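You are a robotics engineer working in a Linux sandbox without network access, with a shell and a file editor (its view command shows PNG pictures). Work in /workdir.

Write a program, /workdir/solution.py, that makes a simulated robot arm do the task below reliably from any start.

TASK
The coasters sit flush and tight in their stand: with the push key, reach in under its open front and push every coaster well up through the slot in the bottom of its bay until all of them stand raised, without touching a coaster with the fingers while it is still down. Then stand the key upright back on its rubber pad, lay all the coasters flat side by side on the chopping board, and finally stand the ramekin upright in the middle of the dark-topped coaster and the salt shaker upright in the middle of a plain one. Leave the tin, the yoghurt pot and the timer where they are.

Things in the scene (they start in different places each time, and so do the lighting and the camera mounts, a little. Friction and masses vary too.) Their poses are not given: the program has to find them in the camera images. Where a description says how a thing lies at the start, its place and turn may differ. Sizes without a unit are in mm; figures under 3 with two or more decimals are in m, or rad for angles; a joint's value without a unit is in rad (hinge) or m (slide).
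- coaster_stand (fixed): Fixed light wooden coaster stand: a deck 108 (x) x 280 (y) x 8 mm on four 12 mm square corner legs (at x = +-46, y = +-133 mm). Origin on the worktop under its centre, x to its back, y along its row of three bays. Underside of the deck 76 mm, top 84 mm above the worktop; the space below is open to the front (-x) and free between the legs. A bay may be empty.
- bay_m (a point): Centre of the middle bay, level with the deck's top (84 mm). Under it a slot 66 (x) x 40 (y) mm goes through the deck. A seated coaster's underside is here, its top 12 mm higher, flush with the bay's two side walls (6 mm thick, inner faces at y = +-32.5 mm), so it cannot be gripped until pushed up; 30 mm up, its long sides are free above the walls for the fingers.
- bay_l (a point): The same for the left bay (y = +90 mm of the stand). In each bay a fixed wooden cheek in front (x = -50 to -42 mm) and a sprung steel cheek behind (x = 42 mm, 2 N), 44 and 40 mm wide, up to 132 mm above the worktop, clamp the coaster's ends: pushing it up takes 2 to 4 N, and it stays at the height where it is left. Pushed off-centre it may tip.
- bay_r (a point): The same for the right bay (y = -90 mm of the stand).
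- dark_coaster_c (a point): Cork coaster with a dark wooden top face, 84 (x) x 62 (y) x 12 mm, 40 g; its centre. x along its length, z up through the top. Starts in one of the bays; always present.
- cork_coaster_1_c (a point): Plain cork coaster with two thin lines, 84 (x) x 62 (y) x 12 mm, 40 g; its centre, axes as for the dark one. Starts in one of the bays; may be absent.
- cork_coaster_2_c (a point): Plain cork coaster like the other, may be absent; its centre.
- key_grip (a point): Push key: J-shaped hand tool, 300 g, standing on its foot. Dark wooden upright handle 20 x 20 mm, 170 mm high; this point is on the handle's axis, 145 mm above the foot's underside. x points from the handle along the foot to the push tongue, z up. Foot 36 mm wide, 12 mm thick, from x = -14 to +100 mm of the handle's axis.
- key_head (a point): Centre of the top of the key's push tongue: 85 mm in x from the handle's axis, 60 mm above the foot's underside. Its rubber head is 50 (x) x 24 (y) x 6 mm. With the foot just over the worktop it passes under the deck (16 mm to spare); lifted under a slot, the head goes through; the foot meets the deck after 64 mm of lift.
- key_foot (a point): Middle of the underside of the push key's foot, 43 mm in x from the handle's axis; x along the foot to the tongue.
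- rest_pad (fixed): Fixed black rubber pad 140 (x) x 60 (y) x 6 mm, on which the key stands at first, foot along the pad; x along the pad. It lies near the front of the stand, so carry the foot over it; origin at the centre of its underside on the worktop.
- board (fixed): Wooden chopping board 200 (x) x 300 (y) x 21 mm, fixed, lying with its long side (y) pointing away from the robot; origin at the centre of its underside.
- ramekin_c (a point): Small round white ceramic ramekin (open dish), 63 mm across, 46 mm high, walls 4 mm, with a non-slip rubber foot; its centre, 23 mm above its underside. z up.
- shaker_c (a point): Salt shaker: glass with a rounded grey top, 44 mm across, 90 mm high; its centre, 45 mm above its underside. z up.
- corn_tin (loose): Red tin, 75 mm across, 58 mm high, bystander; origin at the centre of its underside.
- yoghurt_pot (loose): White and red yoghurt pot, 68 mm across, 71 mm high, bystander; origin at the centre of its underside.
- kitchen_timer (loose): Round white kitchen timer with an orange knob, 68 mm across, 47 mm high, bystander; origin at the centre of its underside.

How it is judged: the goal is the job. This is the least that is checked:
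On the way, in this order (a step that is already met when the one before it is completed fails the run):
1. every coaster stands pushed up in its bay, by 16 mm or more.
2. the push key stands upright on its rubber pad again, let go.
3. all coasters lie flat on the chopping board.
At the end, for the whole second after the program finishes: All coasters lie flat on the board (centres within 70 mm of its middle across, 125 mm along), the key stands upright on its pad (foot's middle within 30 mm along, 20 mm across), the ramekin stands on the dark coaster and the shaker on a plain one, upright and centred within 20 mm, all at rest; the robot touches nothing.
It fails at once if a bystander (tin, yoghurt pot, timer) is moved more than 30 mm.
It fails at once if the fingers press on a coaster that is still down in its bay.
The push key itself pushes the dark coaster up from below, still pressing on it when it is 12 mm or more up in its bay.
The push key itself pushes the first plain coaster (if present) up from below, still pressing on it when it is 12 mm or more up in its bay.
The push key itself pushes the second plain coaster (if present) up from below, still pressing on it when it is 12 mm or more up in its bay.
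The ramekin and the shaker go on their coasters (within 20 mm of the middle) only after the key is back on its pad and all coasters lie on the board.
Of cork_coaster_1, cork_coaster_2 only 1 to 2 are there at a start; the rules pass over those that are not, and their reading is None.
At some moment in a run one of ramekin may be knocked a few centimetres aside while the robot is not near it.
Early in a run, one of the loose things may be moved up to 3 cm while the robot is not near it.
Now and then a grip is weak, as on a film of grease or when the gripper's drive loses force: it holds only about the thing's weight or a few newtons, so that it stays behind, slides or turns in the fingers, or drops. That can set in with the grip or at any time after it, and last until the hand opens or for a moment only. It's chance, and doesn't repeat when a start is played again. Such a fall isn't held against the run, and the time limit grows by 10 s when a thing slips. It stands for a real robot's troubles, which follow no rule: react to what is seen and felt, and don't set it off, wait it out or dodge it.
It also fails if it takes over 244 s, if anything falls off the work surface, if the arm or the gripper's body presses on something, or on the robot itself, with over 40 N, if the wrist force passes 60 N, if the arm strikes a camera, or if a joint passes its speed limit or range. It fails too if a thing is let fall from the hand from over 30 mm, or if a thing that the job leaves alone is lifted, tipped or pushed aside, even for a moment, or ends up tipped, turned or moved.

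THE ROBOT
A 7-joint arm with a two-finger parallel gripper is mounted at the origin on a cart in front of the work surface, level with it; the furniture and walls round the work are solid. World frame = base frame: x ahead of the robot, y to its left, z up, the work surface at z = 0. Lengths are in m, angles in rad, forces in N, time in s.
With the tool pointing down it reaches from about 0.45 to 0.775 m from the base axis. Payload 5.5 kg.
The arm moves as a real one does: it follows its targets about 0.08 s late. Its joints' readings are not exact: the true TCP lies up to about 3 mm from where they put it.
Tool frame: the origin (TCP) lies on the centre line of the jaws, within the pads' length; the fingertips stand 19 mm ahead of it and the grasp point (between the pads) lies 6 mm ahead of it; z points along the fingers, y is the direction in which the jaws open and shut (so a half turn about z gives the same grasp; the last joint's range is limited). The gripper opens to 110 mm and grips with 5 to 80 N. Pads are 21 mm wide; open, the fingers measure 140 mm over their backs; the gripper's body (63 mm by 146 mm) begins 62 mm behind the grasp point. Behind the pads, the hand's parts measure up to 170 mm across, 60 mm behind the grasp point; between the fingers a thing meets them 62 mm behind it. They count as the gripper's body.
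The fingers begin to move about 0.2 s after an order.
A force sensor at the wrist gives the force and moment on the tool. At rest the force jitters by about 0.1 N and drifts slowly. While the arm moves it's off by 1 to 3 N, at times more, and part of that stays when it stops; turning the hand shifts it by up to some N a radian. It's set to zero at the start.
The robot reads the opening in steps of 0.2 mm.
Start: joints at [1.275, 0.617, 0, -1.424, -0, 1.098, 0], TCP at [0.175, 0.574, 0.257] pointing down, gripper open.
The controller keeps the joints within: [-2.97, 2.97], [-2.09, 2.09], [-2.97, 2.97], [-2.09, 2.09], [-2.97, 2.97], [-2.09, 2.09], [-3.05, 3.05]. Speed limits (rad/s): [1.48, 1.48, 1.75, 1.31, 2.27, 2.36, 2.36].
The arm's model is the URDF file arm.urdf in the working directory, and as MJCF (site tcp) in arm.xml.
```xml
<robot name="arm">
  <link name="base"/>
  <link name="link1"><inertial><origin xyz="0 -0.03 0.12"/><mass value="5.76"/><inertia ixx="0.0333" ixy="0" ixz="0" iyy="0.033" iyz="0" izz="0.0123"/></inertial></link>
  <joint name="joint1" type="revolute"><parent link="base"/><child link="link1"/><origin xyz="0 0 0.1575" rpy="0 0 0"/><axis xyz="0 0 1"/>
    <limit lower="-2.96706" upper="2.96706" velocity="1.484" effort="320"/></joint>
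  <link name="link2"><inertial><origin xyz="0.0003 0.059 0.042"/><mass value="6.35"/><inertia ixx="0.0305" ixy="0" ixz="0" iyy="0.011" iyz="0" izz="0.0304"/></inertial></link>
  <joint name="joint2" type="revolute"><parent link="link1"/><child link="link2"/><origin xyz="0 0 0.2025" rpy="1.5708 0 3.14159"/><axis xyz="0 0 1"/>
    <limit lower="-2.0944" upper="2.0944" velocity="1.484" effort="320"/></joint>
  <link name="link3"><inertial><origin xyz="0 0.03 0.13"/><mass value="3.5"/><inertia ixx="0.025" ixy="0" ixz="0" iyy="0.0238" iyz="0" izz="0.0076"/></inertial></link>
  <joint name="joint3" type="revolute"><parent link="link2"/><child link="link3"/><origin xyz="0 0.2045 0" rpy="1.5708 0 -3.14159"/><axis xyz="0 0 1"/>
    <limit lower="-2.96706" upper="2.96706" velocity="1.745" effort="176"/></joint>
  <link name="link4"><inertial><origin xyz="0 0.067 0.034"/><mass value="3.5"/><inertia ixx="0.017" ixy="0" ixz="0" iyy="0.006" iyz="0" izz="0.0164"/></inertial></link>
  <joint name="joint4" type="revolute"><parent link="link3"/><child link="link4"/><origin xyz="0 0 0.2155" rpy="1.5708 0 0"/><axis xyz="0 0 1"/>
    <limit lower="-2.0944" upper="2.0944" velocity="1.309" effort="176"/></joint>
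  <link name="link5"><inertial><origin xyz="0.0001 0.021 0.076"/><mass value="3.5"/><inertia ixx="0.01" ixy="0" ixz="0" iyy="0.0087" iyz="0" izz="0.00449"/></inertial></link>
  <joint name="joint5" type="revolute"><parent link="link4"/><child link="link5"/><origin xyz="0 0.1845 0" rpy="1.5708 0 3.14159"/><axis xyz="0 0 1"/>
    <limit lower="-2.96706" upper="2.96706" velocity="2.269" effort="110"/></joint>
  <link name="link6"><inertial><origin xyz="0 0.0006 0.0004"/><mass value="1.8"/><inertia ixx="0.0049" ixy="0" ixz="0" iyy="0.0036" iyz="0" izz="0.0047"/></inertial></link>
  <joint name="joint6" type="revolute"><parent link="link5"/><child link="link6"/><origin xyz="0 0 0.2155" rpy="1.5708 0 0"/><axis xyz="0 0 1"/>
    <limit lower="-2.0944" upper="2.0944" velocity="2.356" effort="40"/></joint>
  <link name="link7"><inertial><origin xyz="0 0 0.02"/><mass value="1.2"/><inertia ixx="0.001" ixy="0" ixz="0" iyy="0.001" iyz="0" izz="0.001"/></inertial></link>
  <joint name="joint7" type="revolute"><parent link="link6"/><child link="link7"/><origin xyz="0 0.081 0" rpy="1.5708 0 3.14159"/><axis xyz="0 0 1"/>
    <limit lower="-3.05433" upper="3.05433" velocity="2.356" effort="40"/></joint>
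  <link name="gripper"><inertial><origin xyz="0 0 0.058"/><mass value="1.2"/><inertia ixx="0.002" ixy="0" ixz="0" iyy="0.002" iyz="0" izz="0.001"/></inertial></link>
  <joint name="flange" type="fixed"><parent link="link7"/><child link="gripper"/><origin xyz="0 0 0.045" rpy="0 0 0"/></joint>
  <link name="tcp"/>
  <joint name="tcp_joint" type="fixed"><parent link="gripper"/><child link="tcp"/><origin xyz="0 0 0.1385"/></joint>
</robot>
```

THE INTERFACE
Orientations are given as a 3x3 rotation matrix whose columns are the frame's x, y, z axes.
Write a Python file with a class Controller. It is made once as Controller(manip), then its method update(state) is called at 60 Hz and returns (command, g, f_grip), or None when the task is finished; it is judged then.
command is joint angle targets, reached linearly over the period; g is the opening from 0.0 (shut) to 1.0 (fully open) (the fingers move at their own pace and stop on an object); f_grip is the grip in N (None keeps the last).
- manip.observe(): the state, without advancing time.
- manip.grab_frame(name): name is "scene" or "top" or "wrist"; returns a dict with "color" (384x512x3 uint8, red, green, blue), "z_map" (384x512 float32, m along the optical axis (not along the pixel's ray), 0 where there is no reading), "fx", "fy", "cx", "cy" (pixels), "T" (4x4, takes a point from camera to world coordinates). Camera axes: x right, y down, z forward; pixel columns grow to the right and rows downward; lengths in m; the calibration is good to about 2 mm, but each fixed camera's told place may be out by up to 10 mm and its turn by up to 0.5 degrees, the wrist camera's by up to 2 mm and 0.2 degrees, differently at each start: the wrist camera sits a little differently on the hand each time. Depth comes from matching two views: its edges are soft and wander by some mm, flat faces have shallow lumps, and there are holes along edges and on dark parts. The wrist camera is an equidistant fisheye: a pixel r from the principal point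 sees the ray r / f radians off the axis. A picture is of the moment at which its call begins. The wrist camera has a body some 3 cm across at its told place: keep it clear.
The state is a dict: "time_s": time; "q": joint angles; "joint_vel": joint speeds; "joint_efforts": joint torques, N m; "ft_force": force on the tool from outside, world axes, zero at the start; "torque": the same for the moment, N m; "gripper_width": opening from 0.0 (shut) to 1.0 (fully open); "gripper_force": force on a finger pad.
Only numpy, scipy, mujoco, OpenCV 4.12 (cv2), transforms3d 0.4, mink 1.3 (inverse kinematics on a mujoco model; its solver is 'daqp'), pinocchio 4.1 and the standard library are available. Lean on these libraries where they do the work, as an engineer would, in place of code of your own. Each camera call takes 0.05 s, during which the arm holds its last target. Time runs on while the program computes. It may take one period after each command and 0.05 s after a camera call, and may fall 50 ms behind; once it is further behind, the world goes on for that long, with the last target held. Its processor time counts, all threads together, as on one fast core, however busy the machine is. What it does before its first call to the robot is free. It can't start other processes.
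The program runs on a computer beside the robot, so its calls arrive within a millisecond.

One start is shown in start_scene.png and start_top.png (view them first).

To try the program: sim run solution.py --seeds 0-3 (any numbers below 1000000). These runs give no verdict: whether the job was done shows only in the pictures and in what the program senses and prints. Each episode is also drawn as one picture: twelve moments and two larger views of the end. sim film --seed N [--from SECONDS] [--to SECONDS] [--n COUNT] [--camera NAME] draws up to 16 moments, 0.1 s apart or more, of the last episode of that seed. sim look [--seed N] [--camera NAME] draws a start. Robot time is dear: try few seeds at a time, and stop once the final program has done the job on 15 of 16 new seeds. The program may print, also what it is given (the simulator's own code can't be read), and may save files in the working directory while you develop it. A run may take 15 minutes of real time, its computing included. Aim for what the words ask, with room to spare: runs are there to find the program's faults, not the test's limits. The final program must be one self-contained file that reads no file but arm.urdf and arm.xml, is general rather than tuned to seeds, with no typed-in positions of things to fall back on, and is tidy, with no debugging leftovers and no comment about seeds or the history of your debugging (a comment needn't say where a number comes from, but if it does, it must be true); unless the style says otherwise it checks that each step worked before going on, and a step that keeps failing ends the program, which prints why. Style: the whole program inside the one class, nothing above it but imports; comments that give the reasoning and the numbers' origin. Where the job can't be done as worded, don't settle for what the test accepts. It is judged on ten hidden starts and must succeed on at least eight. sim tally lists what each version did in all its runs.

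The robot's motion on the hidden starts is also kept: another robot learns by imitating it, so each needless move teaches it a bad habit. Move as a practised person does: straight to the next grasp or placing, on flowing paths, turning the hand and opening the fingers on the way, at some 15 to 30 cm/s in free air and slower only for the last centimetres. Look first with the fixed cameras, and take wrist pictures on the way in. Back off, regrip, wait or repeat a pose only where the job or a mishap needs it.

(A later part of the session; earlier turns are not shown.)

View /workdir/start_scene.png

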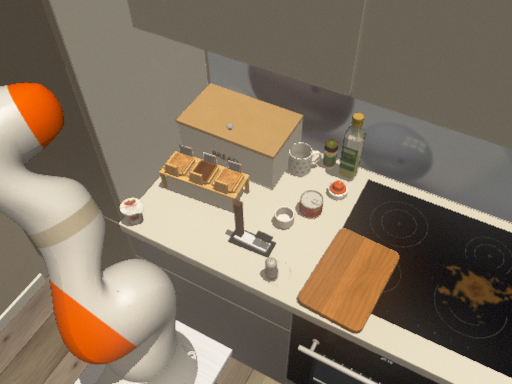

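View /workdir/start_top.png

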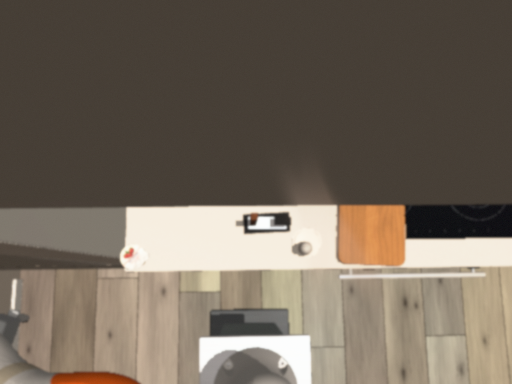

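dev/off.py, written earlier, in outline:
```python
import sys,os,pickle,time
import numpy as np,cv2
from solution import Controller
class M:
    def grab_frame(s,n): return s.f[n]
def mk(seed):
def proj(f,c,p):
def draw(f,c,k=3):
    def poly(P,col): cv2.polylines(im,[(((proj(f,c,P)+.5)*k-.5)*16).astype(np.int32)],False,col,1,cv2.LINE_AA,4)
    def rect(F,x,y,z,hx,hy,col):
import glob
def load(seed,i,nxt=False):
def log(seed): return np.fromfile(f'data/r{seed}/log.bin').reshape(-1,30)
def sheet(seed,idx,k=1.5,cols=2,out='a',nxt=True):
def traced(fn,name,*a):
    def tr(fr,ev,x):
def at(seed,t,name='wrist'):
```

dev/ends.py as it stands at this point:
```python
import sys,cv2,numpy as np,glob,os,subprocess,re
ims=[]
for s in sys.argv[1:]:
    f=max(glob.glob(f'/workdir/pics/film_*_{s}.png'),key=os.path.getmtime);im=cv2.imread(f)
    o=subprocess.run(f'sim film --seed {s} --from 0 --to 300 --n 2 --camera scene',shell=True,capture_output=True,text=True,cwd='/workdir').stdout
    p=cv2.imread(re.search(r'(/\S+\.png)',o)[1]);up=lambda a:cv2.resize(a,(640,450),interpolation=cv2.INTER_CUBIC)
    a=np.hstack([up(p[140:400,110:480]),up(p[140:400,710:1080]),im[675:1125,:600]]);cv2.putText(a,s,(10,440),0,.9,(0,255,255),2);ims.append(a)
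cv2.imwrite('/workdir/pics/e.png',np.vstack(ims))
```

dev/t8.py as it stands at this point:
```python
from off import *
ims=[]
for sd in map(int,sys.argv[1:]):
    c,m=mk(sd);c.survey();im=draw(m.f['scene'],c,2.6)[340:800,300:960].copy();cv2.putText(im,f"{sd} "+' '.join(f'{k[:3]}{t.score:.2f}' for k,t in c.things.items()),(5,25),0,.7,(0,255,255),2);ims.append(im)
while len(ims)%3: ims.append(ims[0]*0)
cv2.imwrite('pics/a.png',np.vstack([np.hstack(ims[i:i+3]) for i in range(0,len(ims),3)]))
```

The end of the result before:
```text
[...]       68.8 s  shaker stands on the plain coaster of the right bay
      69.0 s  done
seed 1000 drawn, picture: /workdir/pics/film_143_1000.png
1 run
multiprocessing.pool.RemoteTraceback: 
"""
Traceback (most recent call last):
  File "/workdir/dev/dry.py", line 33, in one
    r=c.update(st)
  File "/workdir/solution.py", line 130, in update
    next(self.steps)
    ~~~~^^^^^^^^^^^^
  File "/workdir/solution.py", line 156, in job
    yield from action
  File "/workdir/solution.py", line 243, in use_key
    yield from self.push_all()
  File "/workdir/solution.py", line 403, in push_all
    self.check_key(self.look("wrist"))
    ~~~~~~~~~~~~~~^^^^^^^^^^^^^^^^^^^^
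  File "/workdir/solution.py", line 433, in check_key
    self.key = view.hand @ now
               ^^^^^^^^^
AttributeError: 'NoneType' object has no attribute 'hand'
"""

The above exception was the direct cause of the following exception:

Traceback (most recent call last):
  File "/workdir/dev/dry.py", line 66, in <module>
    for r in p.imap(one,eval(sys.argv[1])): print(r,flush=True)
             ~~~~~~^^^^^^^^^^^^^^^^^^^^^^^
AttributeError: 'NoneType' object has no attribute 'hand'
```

```bash
cd /workdir; grep -n "def look" dev/dry.py; sed -i 's/def look(s,\(.*\)): *return None/def look(s,\1): return __import__("types").SimpleNamespace(hand=s.hand())/; s/def look(s,\(.*\)): *pass/def look(s,\1): return __import__("types").SimpleNamespace(hand=s.hand())/' dev/dry.py; grep -n "def look" dev/dry.py; timeout 1500 python3 dev/dry.py "range(84)" > /tmp/dry.txt 2>&1; wc -l /tmp/dry.txt; grep -vc done /tmp/dry.txt; tail -3 /tmp/dry.txt; sim film --seed 1000 --from 44 --to 53 --n 16 --camera scene
```

View /workdir/pics/film_143_1000.png

```text
6:    def look(s,cam): return super().look(cam) if s.stand is None else None
7:    def look_for(s,*a):
6:    def look(s,cam): return super().look(cam) if s.stand is None else None
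7:    def look_for(s,*a):
33 /tmp/dry.txt
33
    raise value
AttributeError: 'NoneType' object has no attribute 'hand'
picture: /workdir/pics/part_27_1000.png
```

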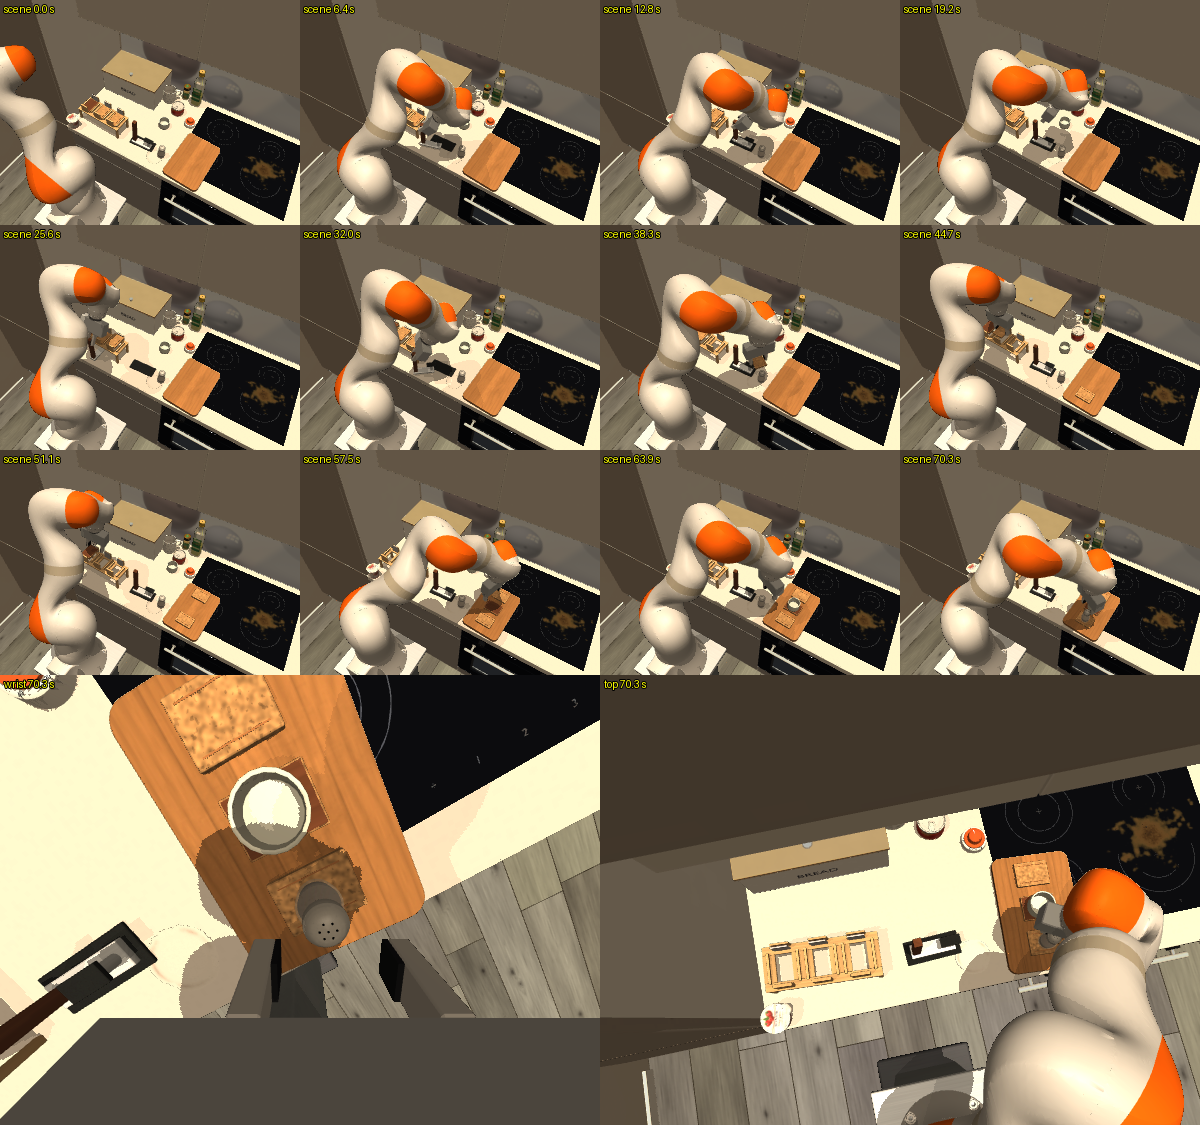

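View /workdir/pics/part_27_1000.png

```bash
cd /workdir; sed -i '6s/else None/else __import__("types").SimpleNamespace(hand=s.hand())/' dev/dry.py; timeout 1500 python3 dev/dry.py "range(84)" > /tmp/dry.txt 2>&1; wc -l /tmp/dry.txt; tail -4 /tmp/dry.txt; grep -ci "giving\|error\|no clear" /tmp/dry.txt; sim tally | tail -3
```

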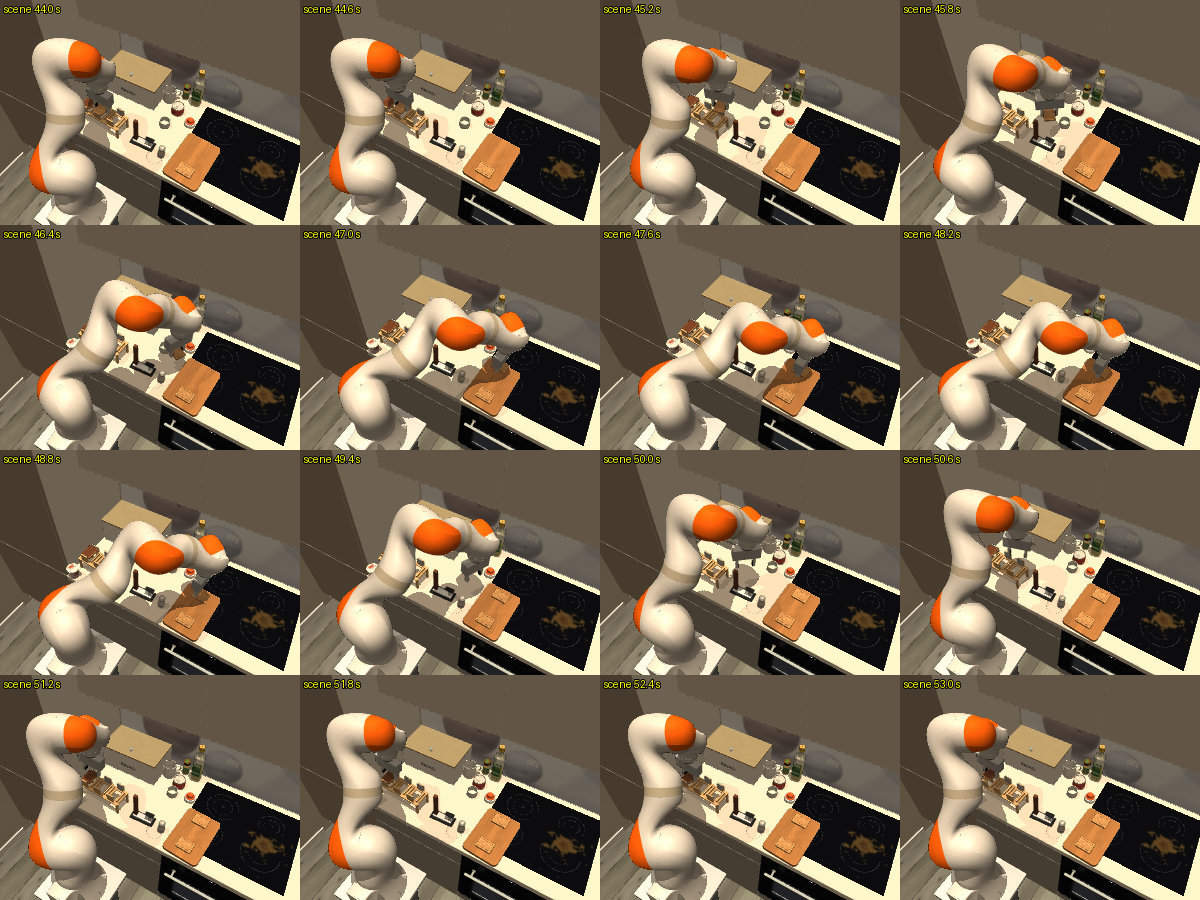

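```text
33 /tmp/dry.txt
             ~~~~~~^^^^^^^^^^^^^^^^^^^^^^^
    raise value
AttributeError: 'NoneType' object has no attribute 'hand'
2
version 28, dev/wrapped.py: 1 runs, on seeds 5000; peak wrist force 5 N, highest fall 0 mm, largest shift of a thing to be left alone 0 mm
version 29, dev/wrapped.py: 1 runs, on seeds 1000; peak wrist force 9 N, highest fall 0 mm, largest shift of a thing to be left alone 16 mm
The program as it stands hasn't run.
```

```bash
cd /workdir; sed -n 1,12p dev/dry.py; python3 - <<'EOF'
import sys; sys.path.insert(0,'dev')
from off import *
import glob
ims=[]
for i in range(len(glob.glob('data/r1000/f*'))):
    c,f=load(1000,i)
    if f['name']=='scene':
        t=f['st']['time_s']
        im=f['color'][130:270,90:380,::-1]; im=cv2.resize(im,None,fx=2,fy=2,interpolation=cv2.INTER_CUBIC); cv2.putText(im,f'{t:.1f}',(5,20),0,.7,(0,0,255),2); ims.append(im)
        if c.stand is not None: print(f'{t:.1f}',{k:np.round(v.frame[:2,3]*1000).tolist() for k,v in c.things.items()})
while len(ims)%3: ims.append(ims[0]*0)
cv2.imwrite('pics/a.png',np.vstack([np.hstack(ims[i:i+3]) for i in range(0,len(ims),3)]))
L,P,Q=motion(1000)
for r,q in list(zip(L,Q))[::12]:
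    if 44.5<r[0]<51.5: print(f'{r[0]:.1f}',np.round(q*1000),np.round(r[21:24],1))
EOF
sim film --seed 1000 --from 45.2 --to 50.8 --n 16 --camera top
```

```text
from off import *
from multiprocessing import Pool
import io,contextlib
class Dry(Controller):
    target=0.05
    def look(s,cam): return super().look(cam) if s.stand is None else __import__("types").SimpleNamespace(hand=s.hand())
    def look_for(s,*a):
        return None
        yield
    def anchor(s,*a): s.anchored=True;s.key[2,3]=.006
    def measure_key_in_hand(s,v,g): return g
    def inspect_bay(s,v,c):
5.2 {'pot 1': [372.0, 336.0], 'pot 2': [760.0, -126.0], 'timer': [711.0, -231.0], 'shaker': [444.0, -192.0], 'ramekin': [636.0, -108.0]}
9.0 {'pot 1': [372.0, 336.0], 'pot 2': [760.0, -126.0], 'timer': [711.0, -231.0], 'shaker': [444.0, -192.0], 'ramekin': [636.0, -108.0]}
20.4 {'pot 1': [364.0, 336.0], 'pot 2': [760.0, -126.0], 'timer': [711.0, -231.0], 'shaker': [444.0, -192.0], 'ramekin': [636.0, -108.0]}
24.9 {'pot 1': [364.0, 336.0], 'pot 2': [760.0, -126.0], 'timer': [711.0, -231.0], 'shaker': [444.0, -192.0], 'ramekin': [636.0, -108.0]}
26.9 {'pot 1': [364.0, 336.0], 'pot 2': [760.0, -126.0], 'timer': [711.0, -231.0], 'shaker': [444.0, -192.0], 'ramekin': [636.0, -108.0]}
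29.1 {'pot 1': [364.0, 338.0], 'pot 2': [760.0, -126.0], 'timer': [711.0, -231.0], 'shaker': [444.0, -192.0], 'ramekin': [636.0, -108.0]}
36.3 {'pot 1': [366.0, 340.0], 'pot 2': [760.0, -126.0], 'timer': [711.0, -231.0], 'shaker': [444.0, -192.0], 'ramekin': [636.0, -108.0]}
43.9 {'pot 1': [366.0, 340.0], 'pot 2': [760.0, -126.0], 'timer': [711.0, -231.0], 'shaker': [444.0, -192.0], 'ramekin': [636.0, -108.0]}
52.1 {'pot 1': [366.0, 340.0], 'pot 2': [760.0, -126.0], 'timer': [711.0, -231.0], 'shaker': [444.0, -192.0], 'ramekin': [636.0, -108.0]}
65.0 {'pot 1': [366.0, 340.0], 'pot 2': [760.0, -126.0], 'timer': [711.0, -231.0], 'shaker': [444.0, -190.0], 'ramekin': [504.0, -347.0]}
44.6 [476. 207. 148.] [ 0.3 -0.3 -2.1]
44.8 [478. 202. 164.] [ 0.2  2.3 -1.3]
45.0 [490. 166. 174.] [ 0.2 -0.9  0.9]
45.2 [507. 116. 179.] [-0.3  0.5  0.5]
45.4 [523.  64. 179.] [ 0.1 -0.8 -0.1]
45.6 [537.  13. 175.] [ 0.3 -0.6 -2.1]
45.8 [549. -39. 168.] [ 0.  -1.6 -1.1]
46.0 [558. -92. 160.] [-0.3  0.3 -1.7]
46.2 [ 566. -144.  149.] [ 1.  -0.6 -0.4]
46.4 [ 574. -196.  136.] [ 0.9 -0.5  0.3]
46.6 [ 580. -247.  122.] [ 0.3  1.  -0.2]
46.8 [ 586. -297.  104.] [ 0.2 -1.7 -0.1]
47.0 [ 591. -337.   88.] [ 0.4 -1.7 -1.6]
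47.2 [ 592. -353.   76.] [ 0.2 -0.5 -0.4]
47.4 [ 593. -353.   64.] [ 0.2 -0.3  0.5]
47.6 [ 593. -353.   50.] [-0.2  0.3 -0.7]
47.8 [ 593. -353.   45.] [ 0.1  0.1 -1.2]
48.0 [ 593. -353.   45.] [ 0.2  0.1 -0. ]
48.2 [ 593. -353.   47.] [ 0.4 -0.1 -1.1]
48.4 [ 593. -353.   67.] [-0.6 -0.1 -0.2]
48.6 [ 593. -353.   91.] [-0.2 -0.4  0. ]
48.8 [ 590. -338.  100.] [ 2.3 -1.6 -0.3]
49.0 [ 582. -292.  114.] [ 1.3 -0.9  1.6]
49.2 [ 574. -241.  128.] [-1.7  0.3 -0.5]
49.4 [ 565. -189.  139.] [0.1 1.7 0. ]
49.6 [ 556. -137.  149.] [-0.8  0.1 -0. ]
49.8 [547. -84. 157.] [-1.  -1.3 -0.7]
50.0 [538. -32. 165.] [-0.3 -0.3  0.9]
50.2 [529.  21. 172.] [-0.4 -1.1 -2. ]
50.4 [520.  73. 178.] [ 0.3 -0.1  0.6]
50.6 [511. 126. 183.] [ 1.2 -1.1  2.4]
50.8 [502. 179. 187.] [ 0.5 -0.3 -0.9]
51.0 [493. 231. 187.] [-1.5  1.  -0.1]
51.2 [485. 275. 186.] [-1.2  0.9 -0.6]
51.5 [482. 294. 181.] [-0.6 -0.5  1.2]
picture: /workdir/pics/part_28_1000.png
```

View /workdir/pics/a.png

View /workdir/pics/part_28_1000.png

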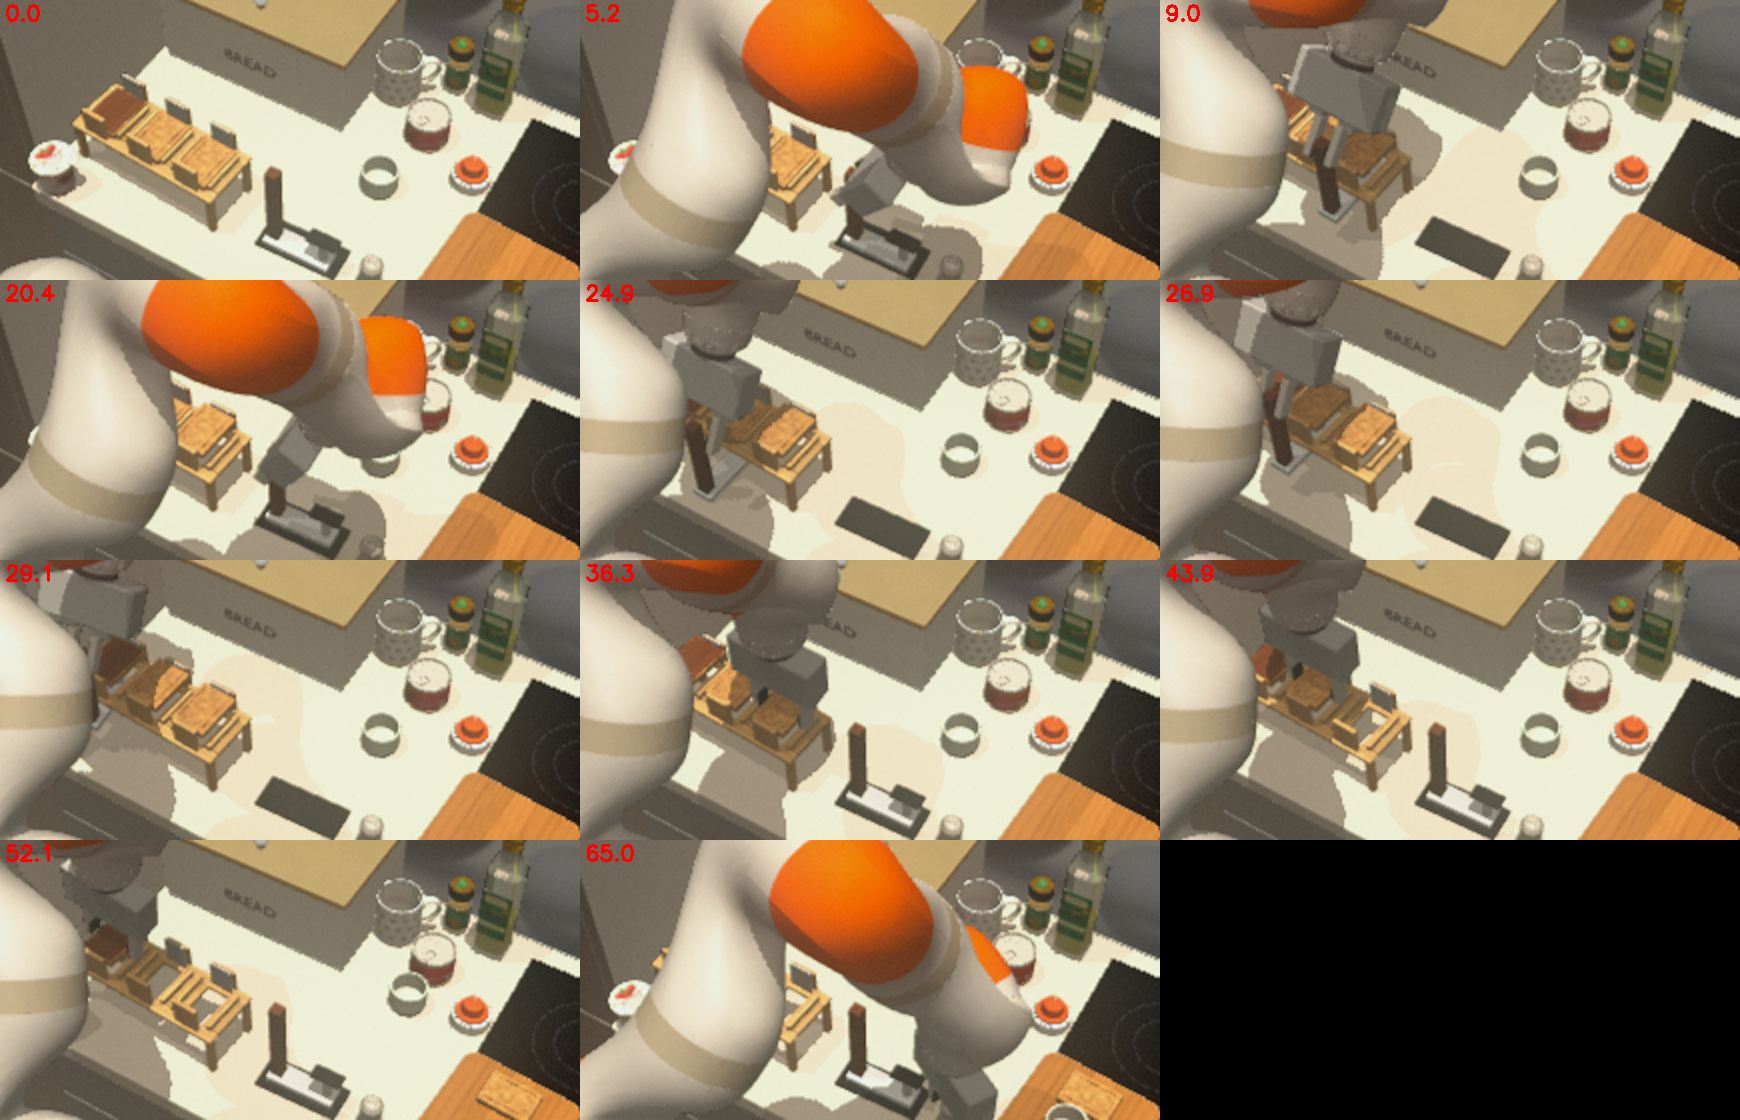

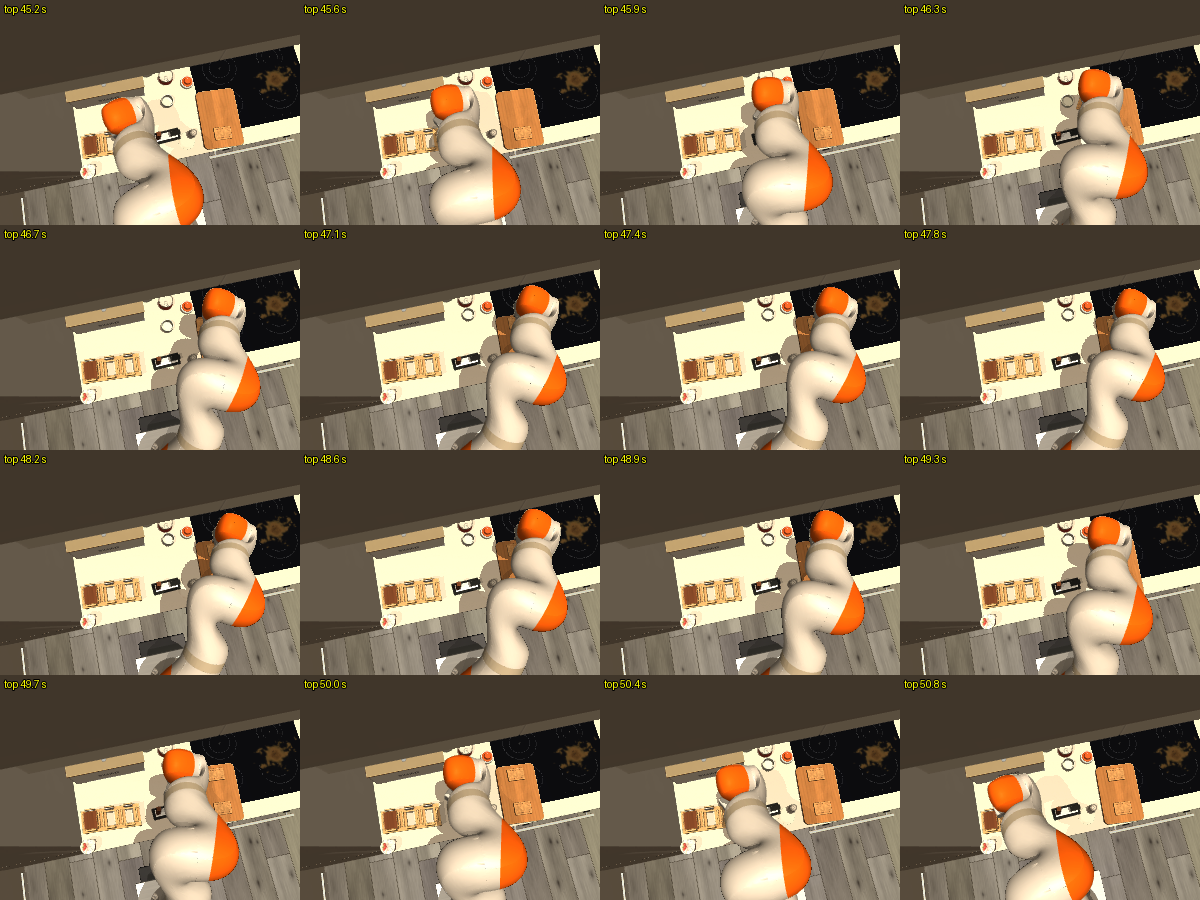

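```bash
cd /workdir; sed -i '8s/return None/return s.look("wrist")/' dev/dry.py; timeout 1500 python3 dev/dry.py "range(84)" > /tmp/dry.txt 2>&1; wc -l /tmp/dry.txt; tail -4 /tmp/dry.txt; grep -ci "giving\|error\|no clear" /tmp/dry.txt; md5sum solution.py; awk 'length>120' solution.py | wc -l
```

```text
84 /tmp/dry.txt
80 None handle/foot [14.  7.] ['50.3 s  done'] js 0.80 err 0.0 {'key/pot 1': (-1, 11.2)}
81 None handle/foot [5. 6.] ['40.9 s  done'] js 0.72 err 0.0 {'key/pot 2': (-9, 11.0)}
82 None handle/foot [65. 59.] ['39.3 s  done'] js 0.67 err 0.0 {}
83 None handle/foot [131. 124.] ['47.5 s  done'] js 0.68 err 0.0 {}
0
8c6013feebe8d1a34062aedbb9361d4a  solution.py
0
```

```bash
cd /workdir; sim run solution.py --seeds 6000-6003; python3 dev/ends.py 6000 6001 6002 6003; sim tally | tail -1
```

```text
seed 6000: ran (44.97 s, 0.35 s of it while the program computed)
  peaks (forces smoothed over 0.04 s; joint_speed as a share of its limit): {'wrist_N': 5.07, 'joint_speed': 0.65}
  printed:
       7.2 s  key: it has slipped by 14 mm
      10.9 s  plain coaster of the right bay is up by 31 mm
      13.2 s  dark coaster of the middle bay is up by 32 mm
      17.4 s  key is back on its pad
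      23.9 s  plain coaster of the right bay lies on the board
      27.3 s  the timer has moved by 23 mm
      27.3 s  the ramekin has moved by 47 mm
      31.9 s  dark coaster of the middle bay lies on the board
      37.6 s  ramekin stands on the dark coaster of the middle bay
      43.5 s  shaker stands on the plain coaster of the right bay
      43.7 s  done
seed 6001: ran (65.99 s, 0.34 s of it while the program computed)
  peaks (forces smoothed over 0.04 s; joint_speed as a share of its limit): {'wrist_N': 17.78, 'joint_speed': 0.74}
  printed:
       6.9 s  plain coaster of the right bay is up by 31 mm
       9.3 s  dark coaster of the middle bay is up by 32 mm
      12.6 s  key is back on its pad
      19.1 s  plain coaster of the right bay lies on the board
      27.0 s  dark coaster of the middle bay lies on the board
      32.1 s  ramekin stands on the dark coaster of the middle bay
      36.3 s  the ramekin is not where it was left
      39.2 s  shaker stands aside
      44.3 s  ramekin stands aside
      49.0 s  dark coaster of the middle bay lies on the board
      53.2 s  plain coaster of the right bay lies on the board
      58.5 s  ramekin stands on the dark coaster of the middle bay
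      64.5 s  shaker stands on the plain coaster of the right bay
      64.7 s  done
seed 6002: ran (48.61 s, 0.28 s of it while the program computed)
  peaks (forces smoothed over 0.04 s; joint_speed as a share of its limit): {'wrist_N': 5.34, 'joint_speed': 0.69}
  printed:
       6.8 s  dark coaster of the left bay is up by 32 mm
       9.2 s  plain coaster of the middle bay is up by 31 mm
      11.5 s  plain coaster of the right bay is up by 31 mm
      14.7 s  key is back on its pad
      20.9 s  plain coaster of the right bay lies on the board
      28.2 s  plain coaster of the middle bay lies on the board
      31.6 s  the ramekin has moved by 56 mm
      36.1 s  dark coaster of the left bay lies on the board
      40.9 s  ramekin stands on the dark coaster of the left bay
      47.1 s  shaker stands on the plain coaster of the right bay
      47.3 s  done
seed 6003: ran (48.43 s, 0.28 s of it while the program computed)
  peaks (forces smoothed over 0.04 s; joint_speed as a share of its limit): {'wrist_N': 5.14, 'joint_speed': 0.71}
  printed:
       3.8 s  the ramekin has moved by 20 mm
       6.7 s  plain coaster of the left bay is up by 31 mm
       9.1 s  plain coaster of the middle bay is up by 31 mm
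      11.4 s  dark coaster of the right bay is up by 32 mm
      14.7 s  key is back on its pad
      20.7 s  dark coaster of the right bay lies on the board
      27.6 s  plain coaster of the middle bay lies on the board
      35.2 s  plain coaster of the left bay lies on the board
      40.4 s  ramekin stands on the dark coaster of the right bay
      47.0 s  shaker stands on the plain coaster of the middle bay
      47.1 s  done
seed 6000 drawn, picture: /workdir/pics/film_147_6000.png
seed 6001 drawn, picture: /workdir/pics/film_147_6001.png
seed 6002 drawn, picture: /workdir/pics/film_147_6002.png
seed 6003 drawn, picture: /workdir/pics/film_147_6003.png
4 run
version 30, solution.py as it stands: 4 runs, on seeds 6000-6003; peak wrist force 18 N, highest fall 0 mm, largest shift of a thing to be left alone 24 mm
```

View /workdir/pics/e.png

```bash
cd /workdir; sim film --seed 6000 --from 19 --to 27.5 --n 16 --camera top; sim film --seed 6000 --from 19 --to 27.5 --n 16 --camera scene
```

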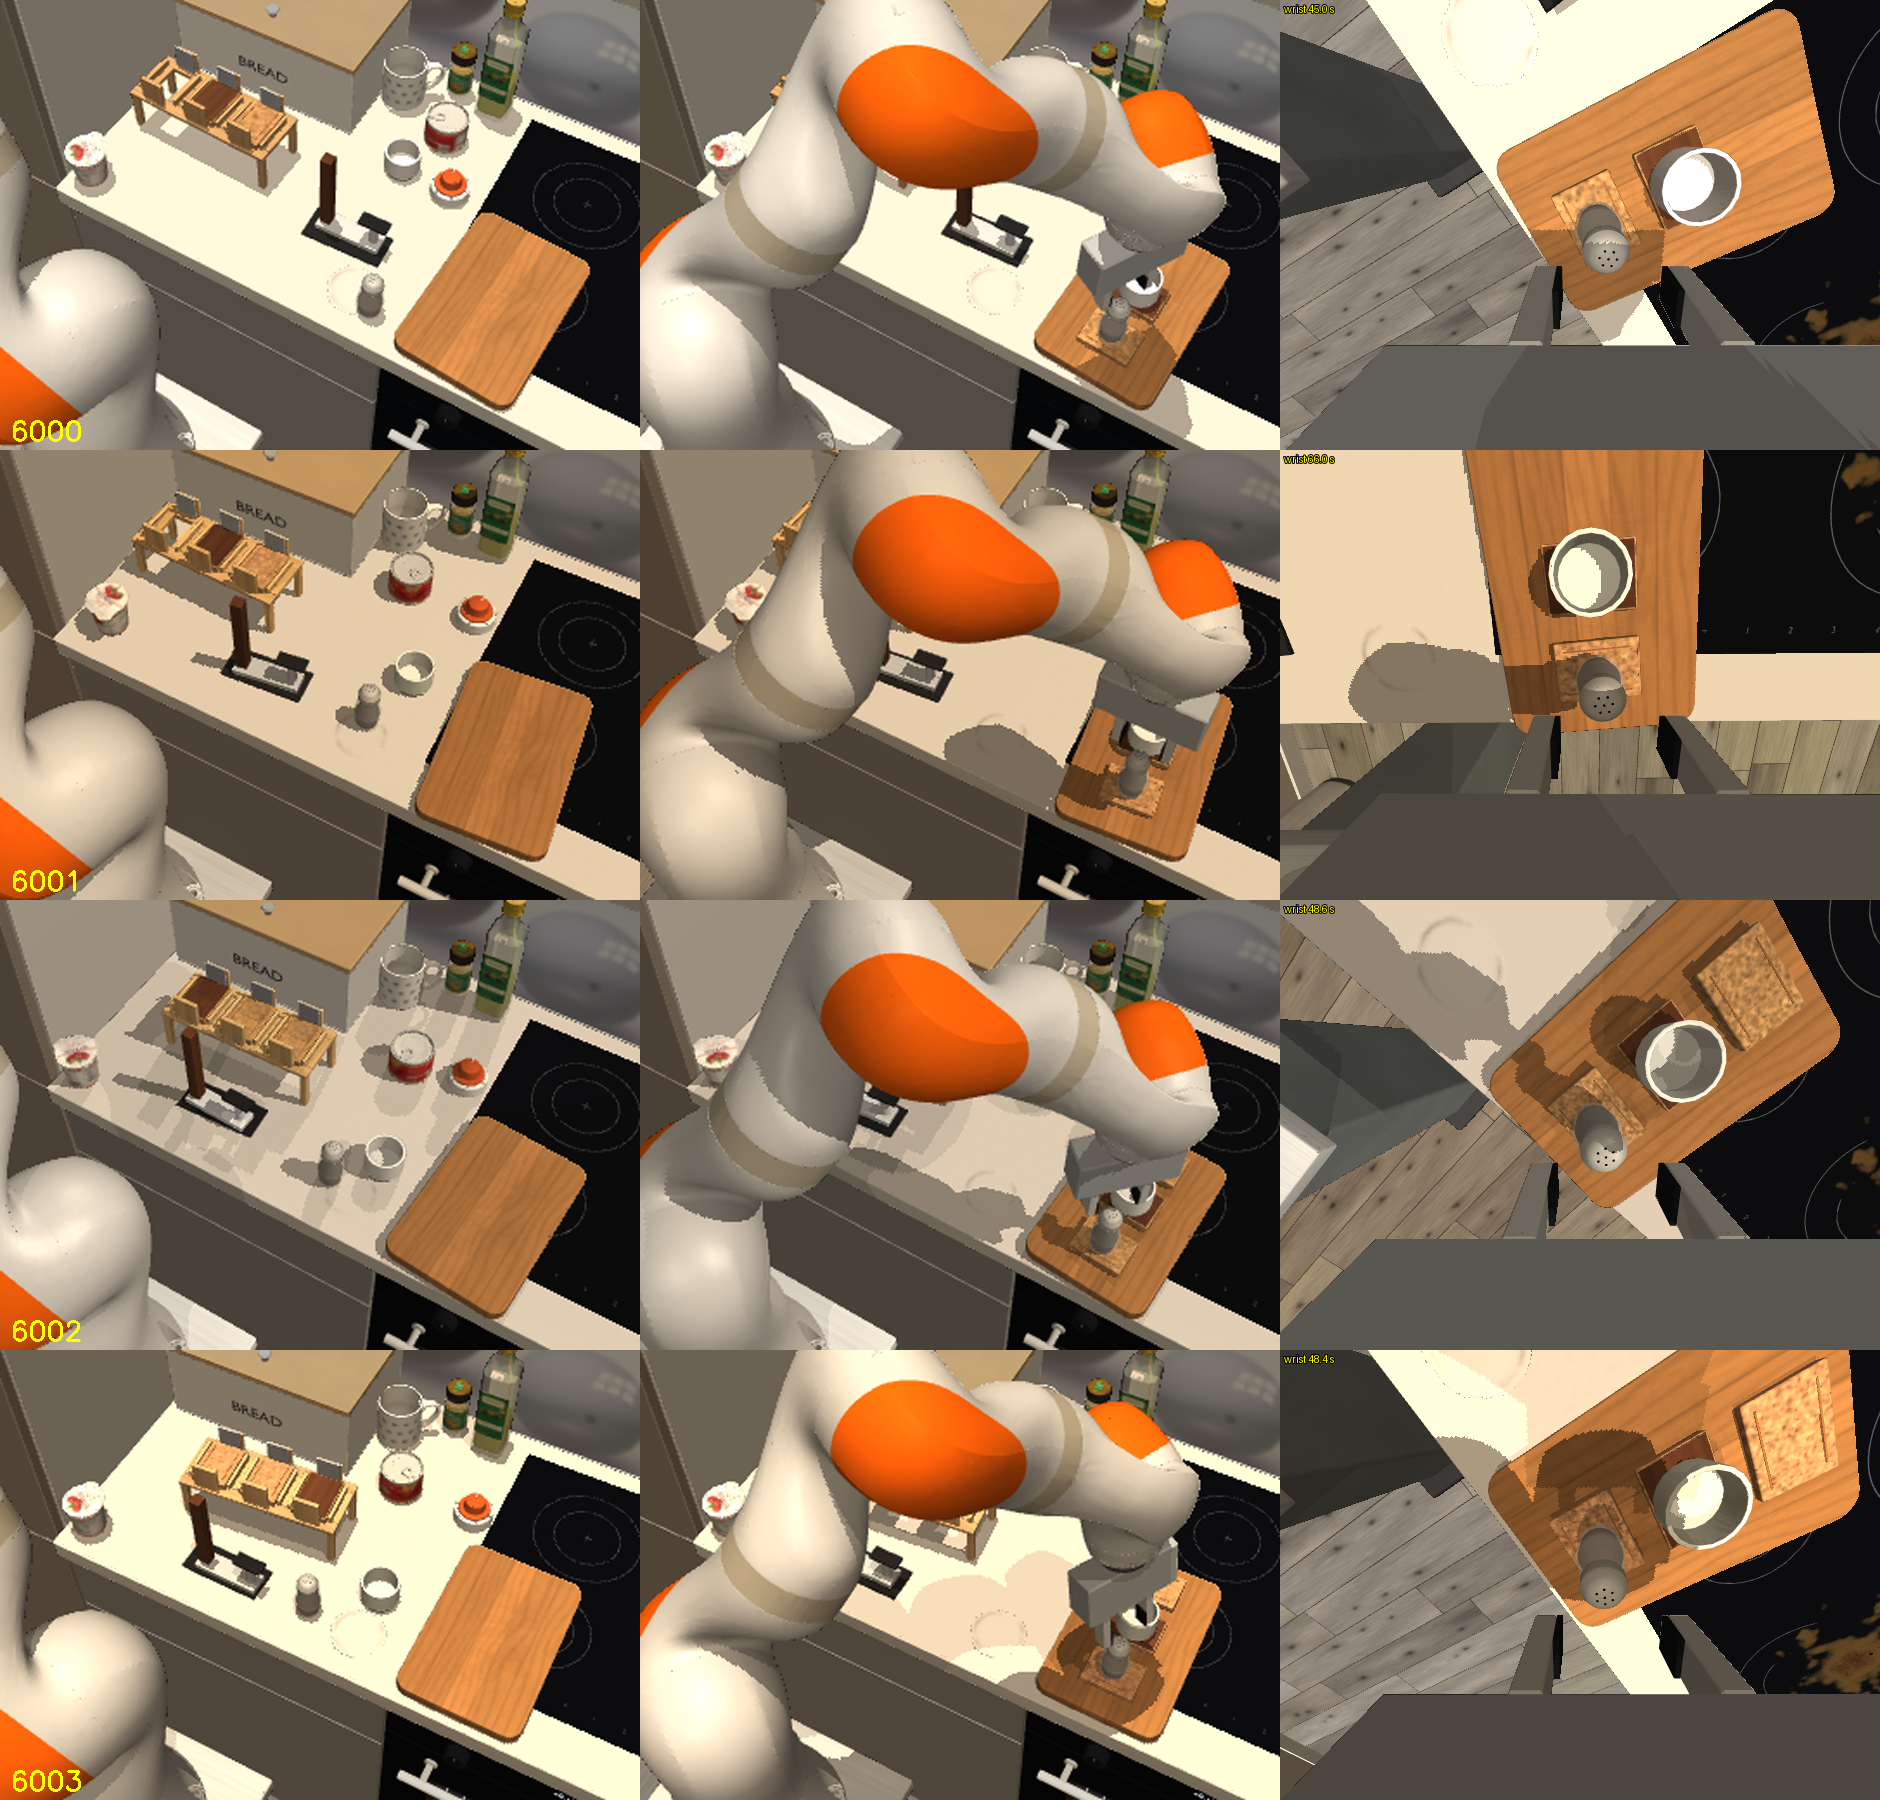

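```text
picture: /workdir/pics/part_33_6000.png
picture: /workdir/pics/part_34_6000.png
```

View /workdir/pics/part_33_6000.png

View /workdir/pics/part_34_6000.png

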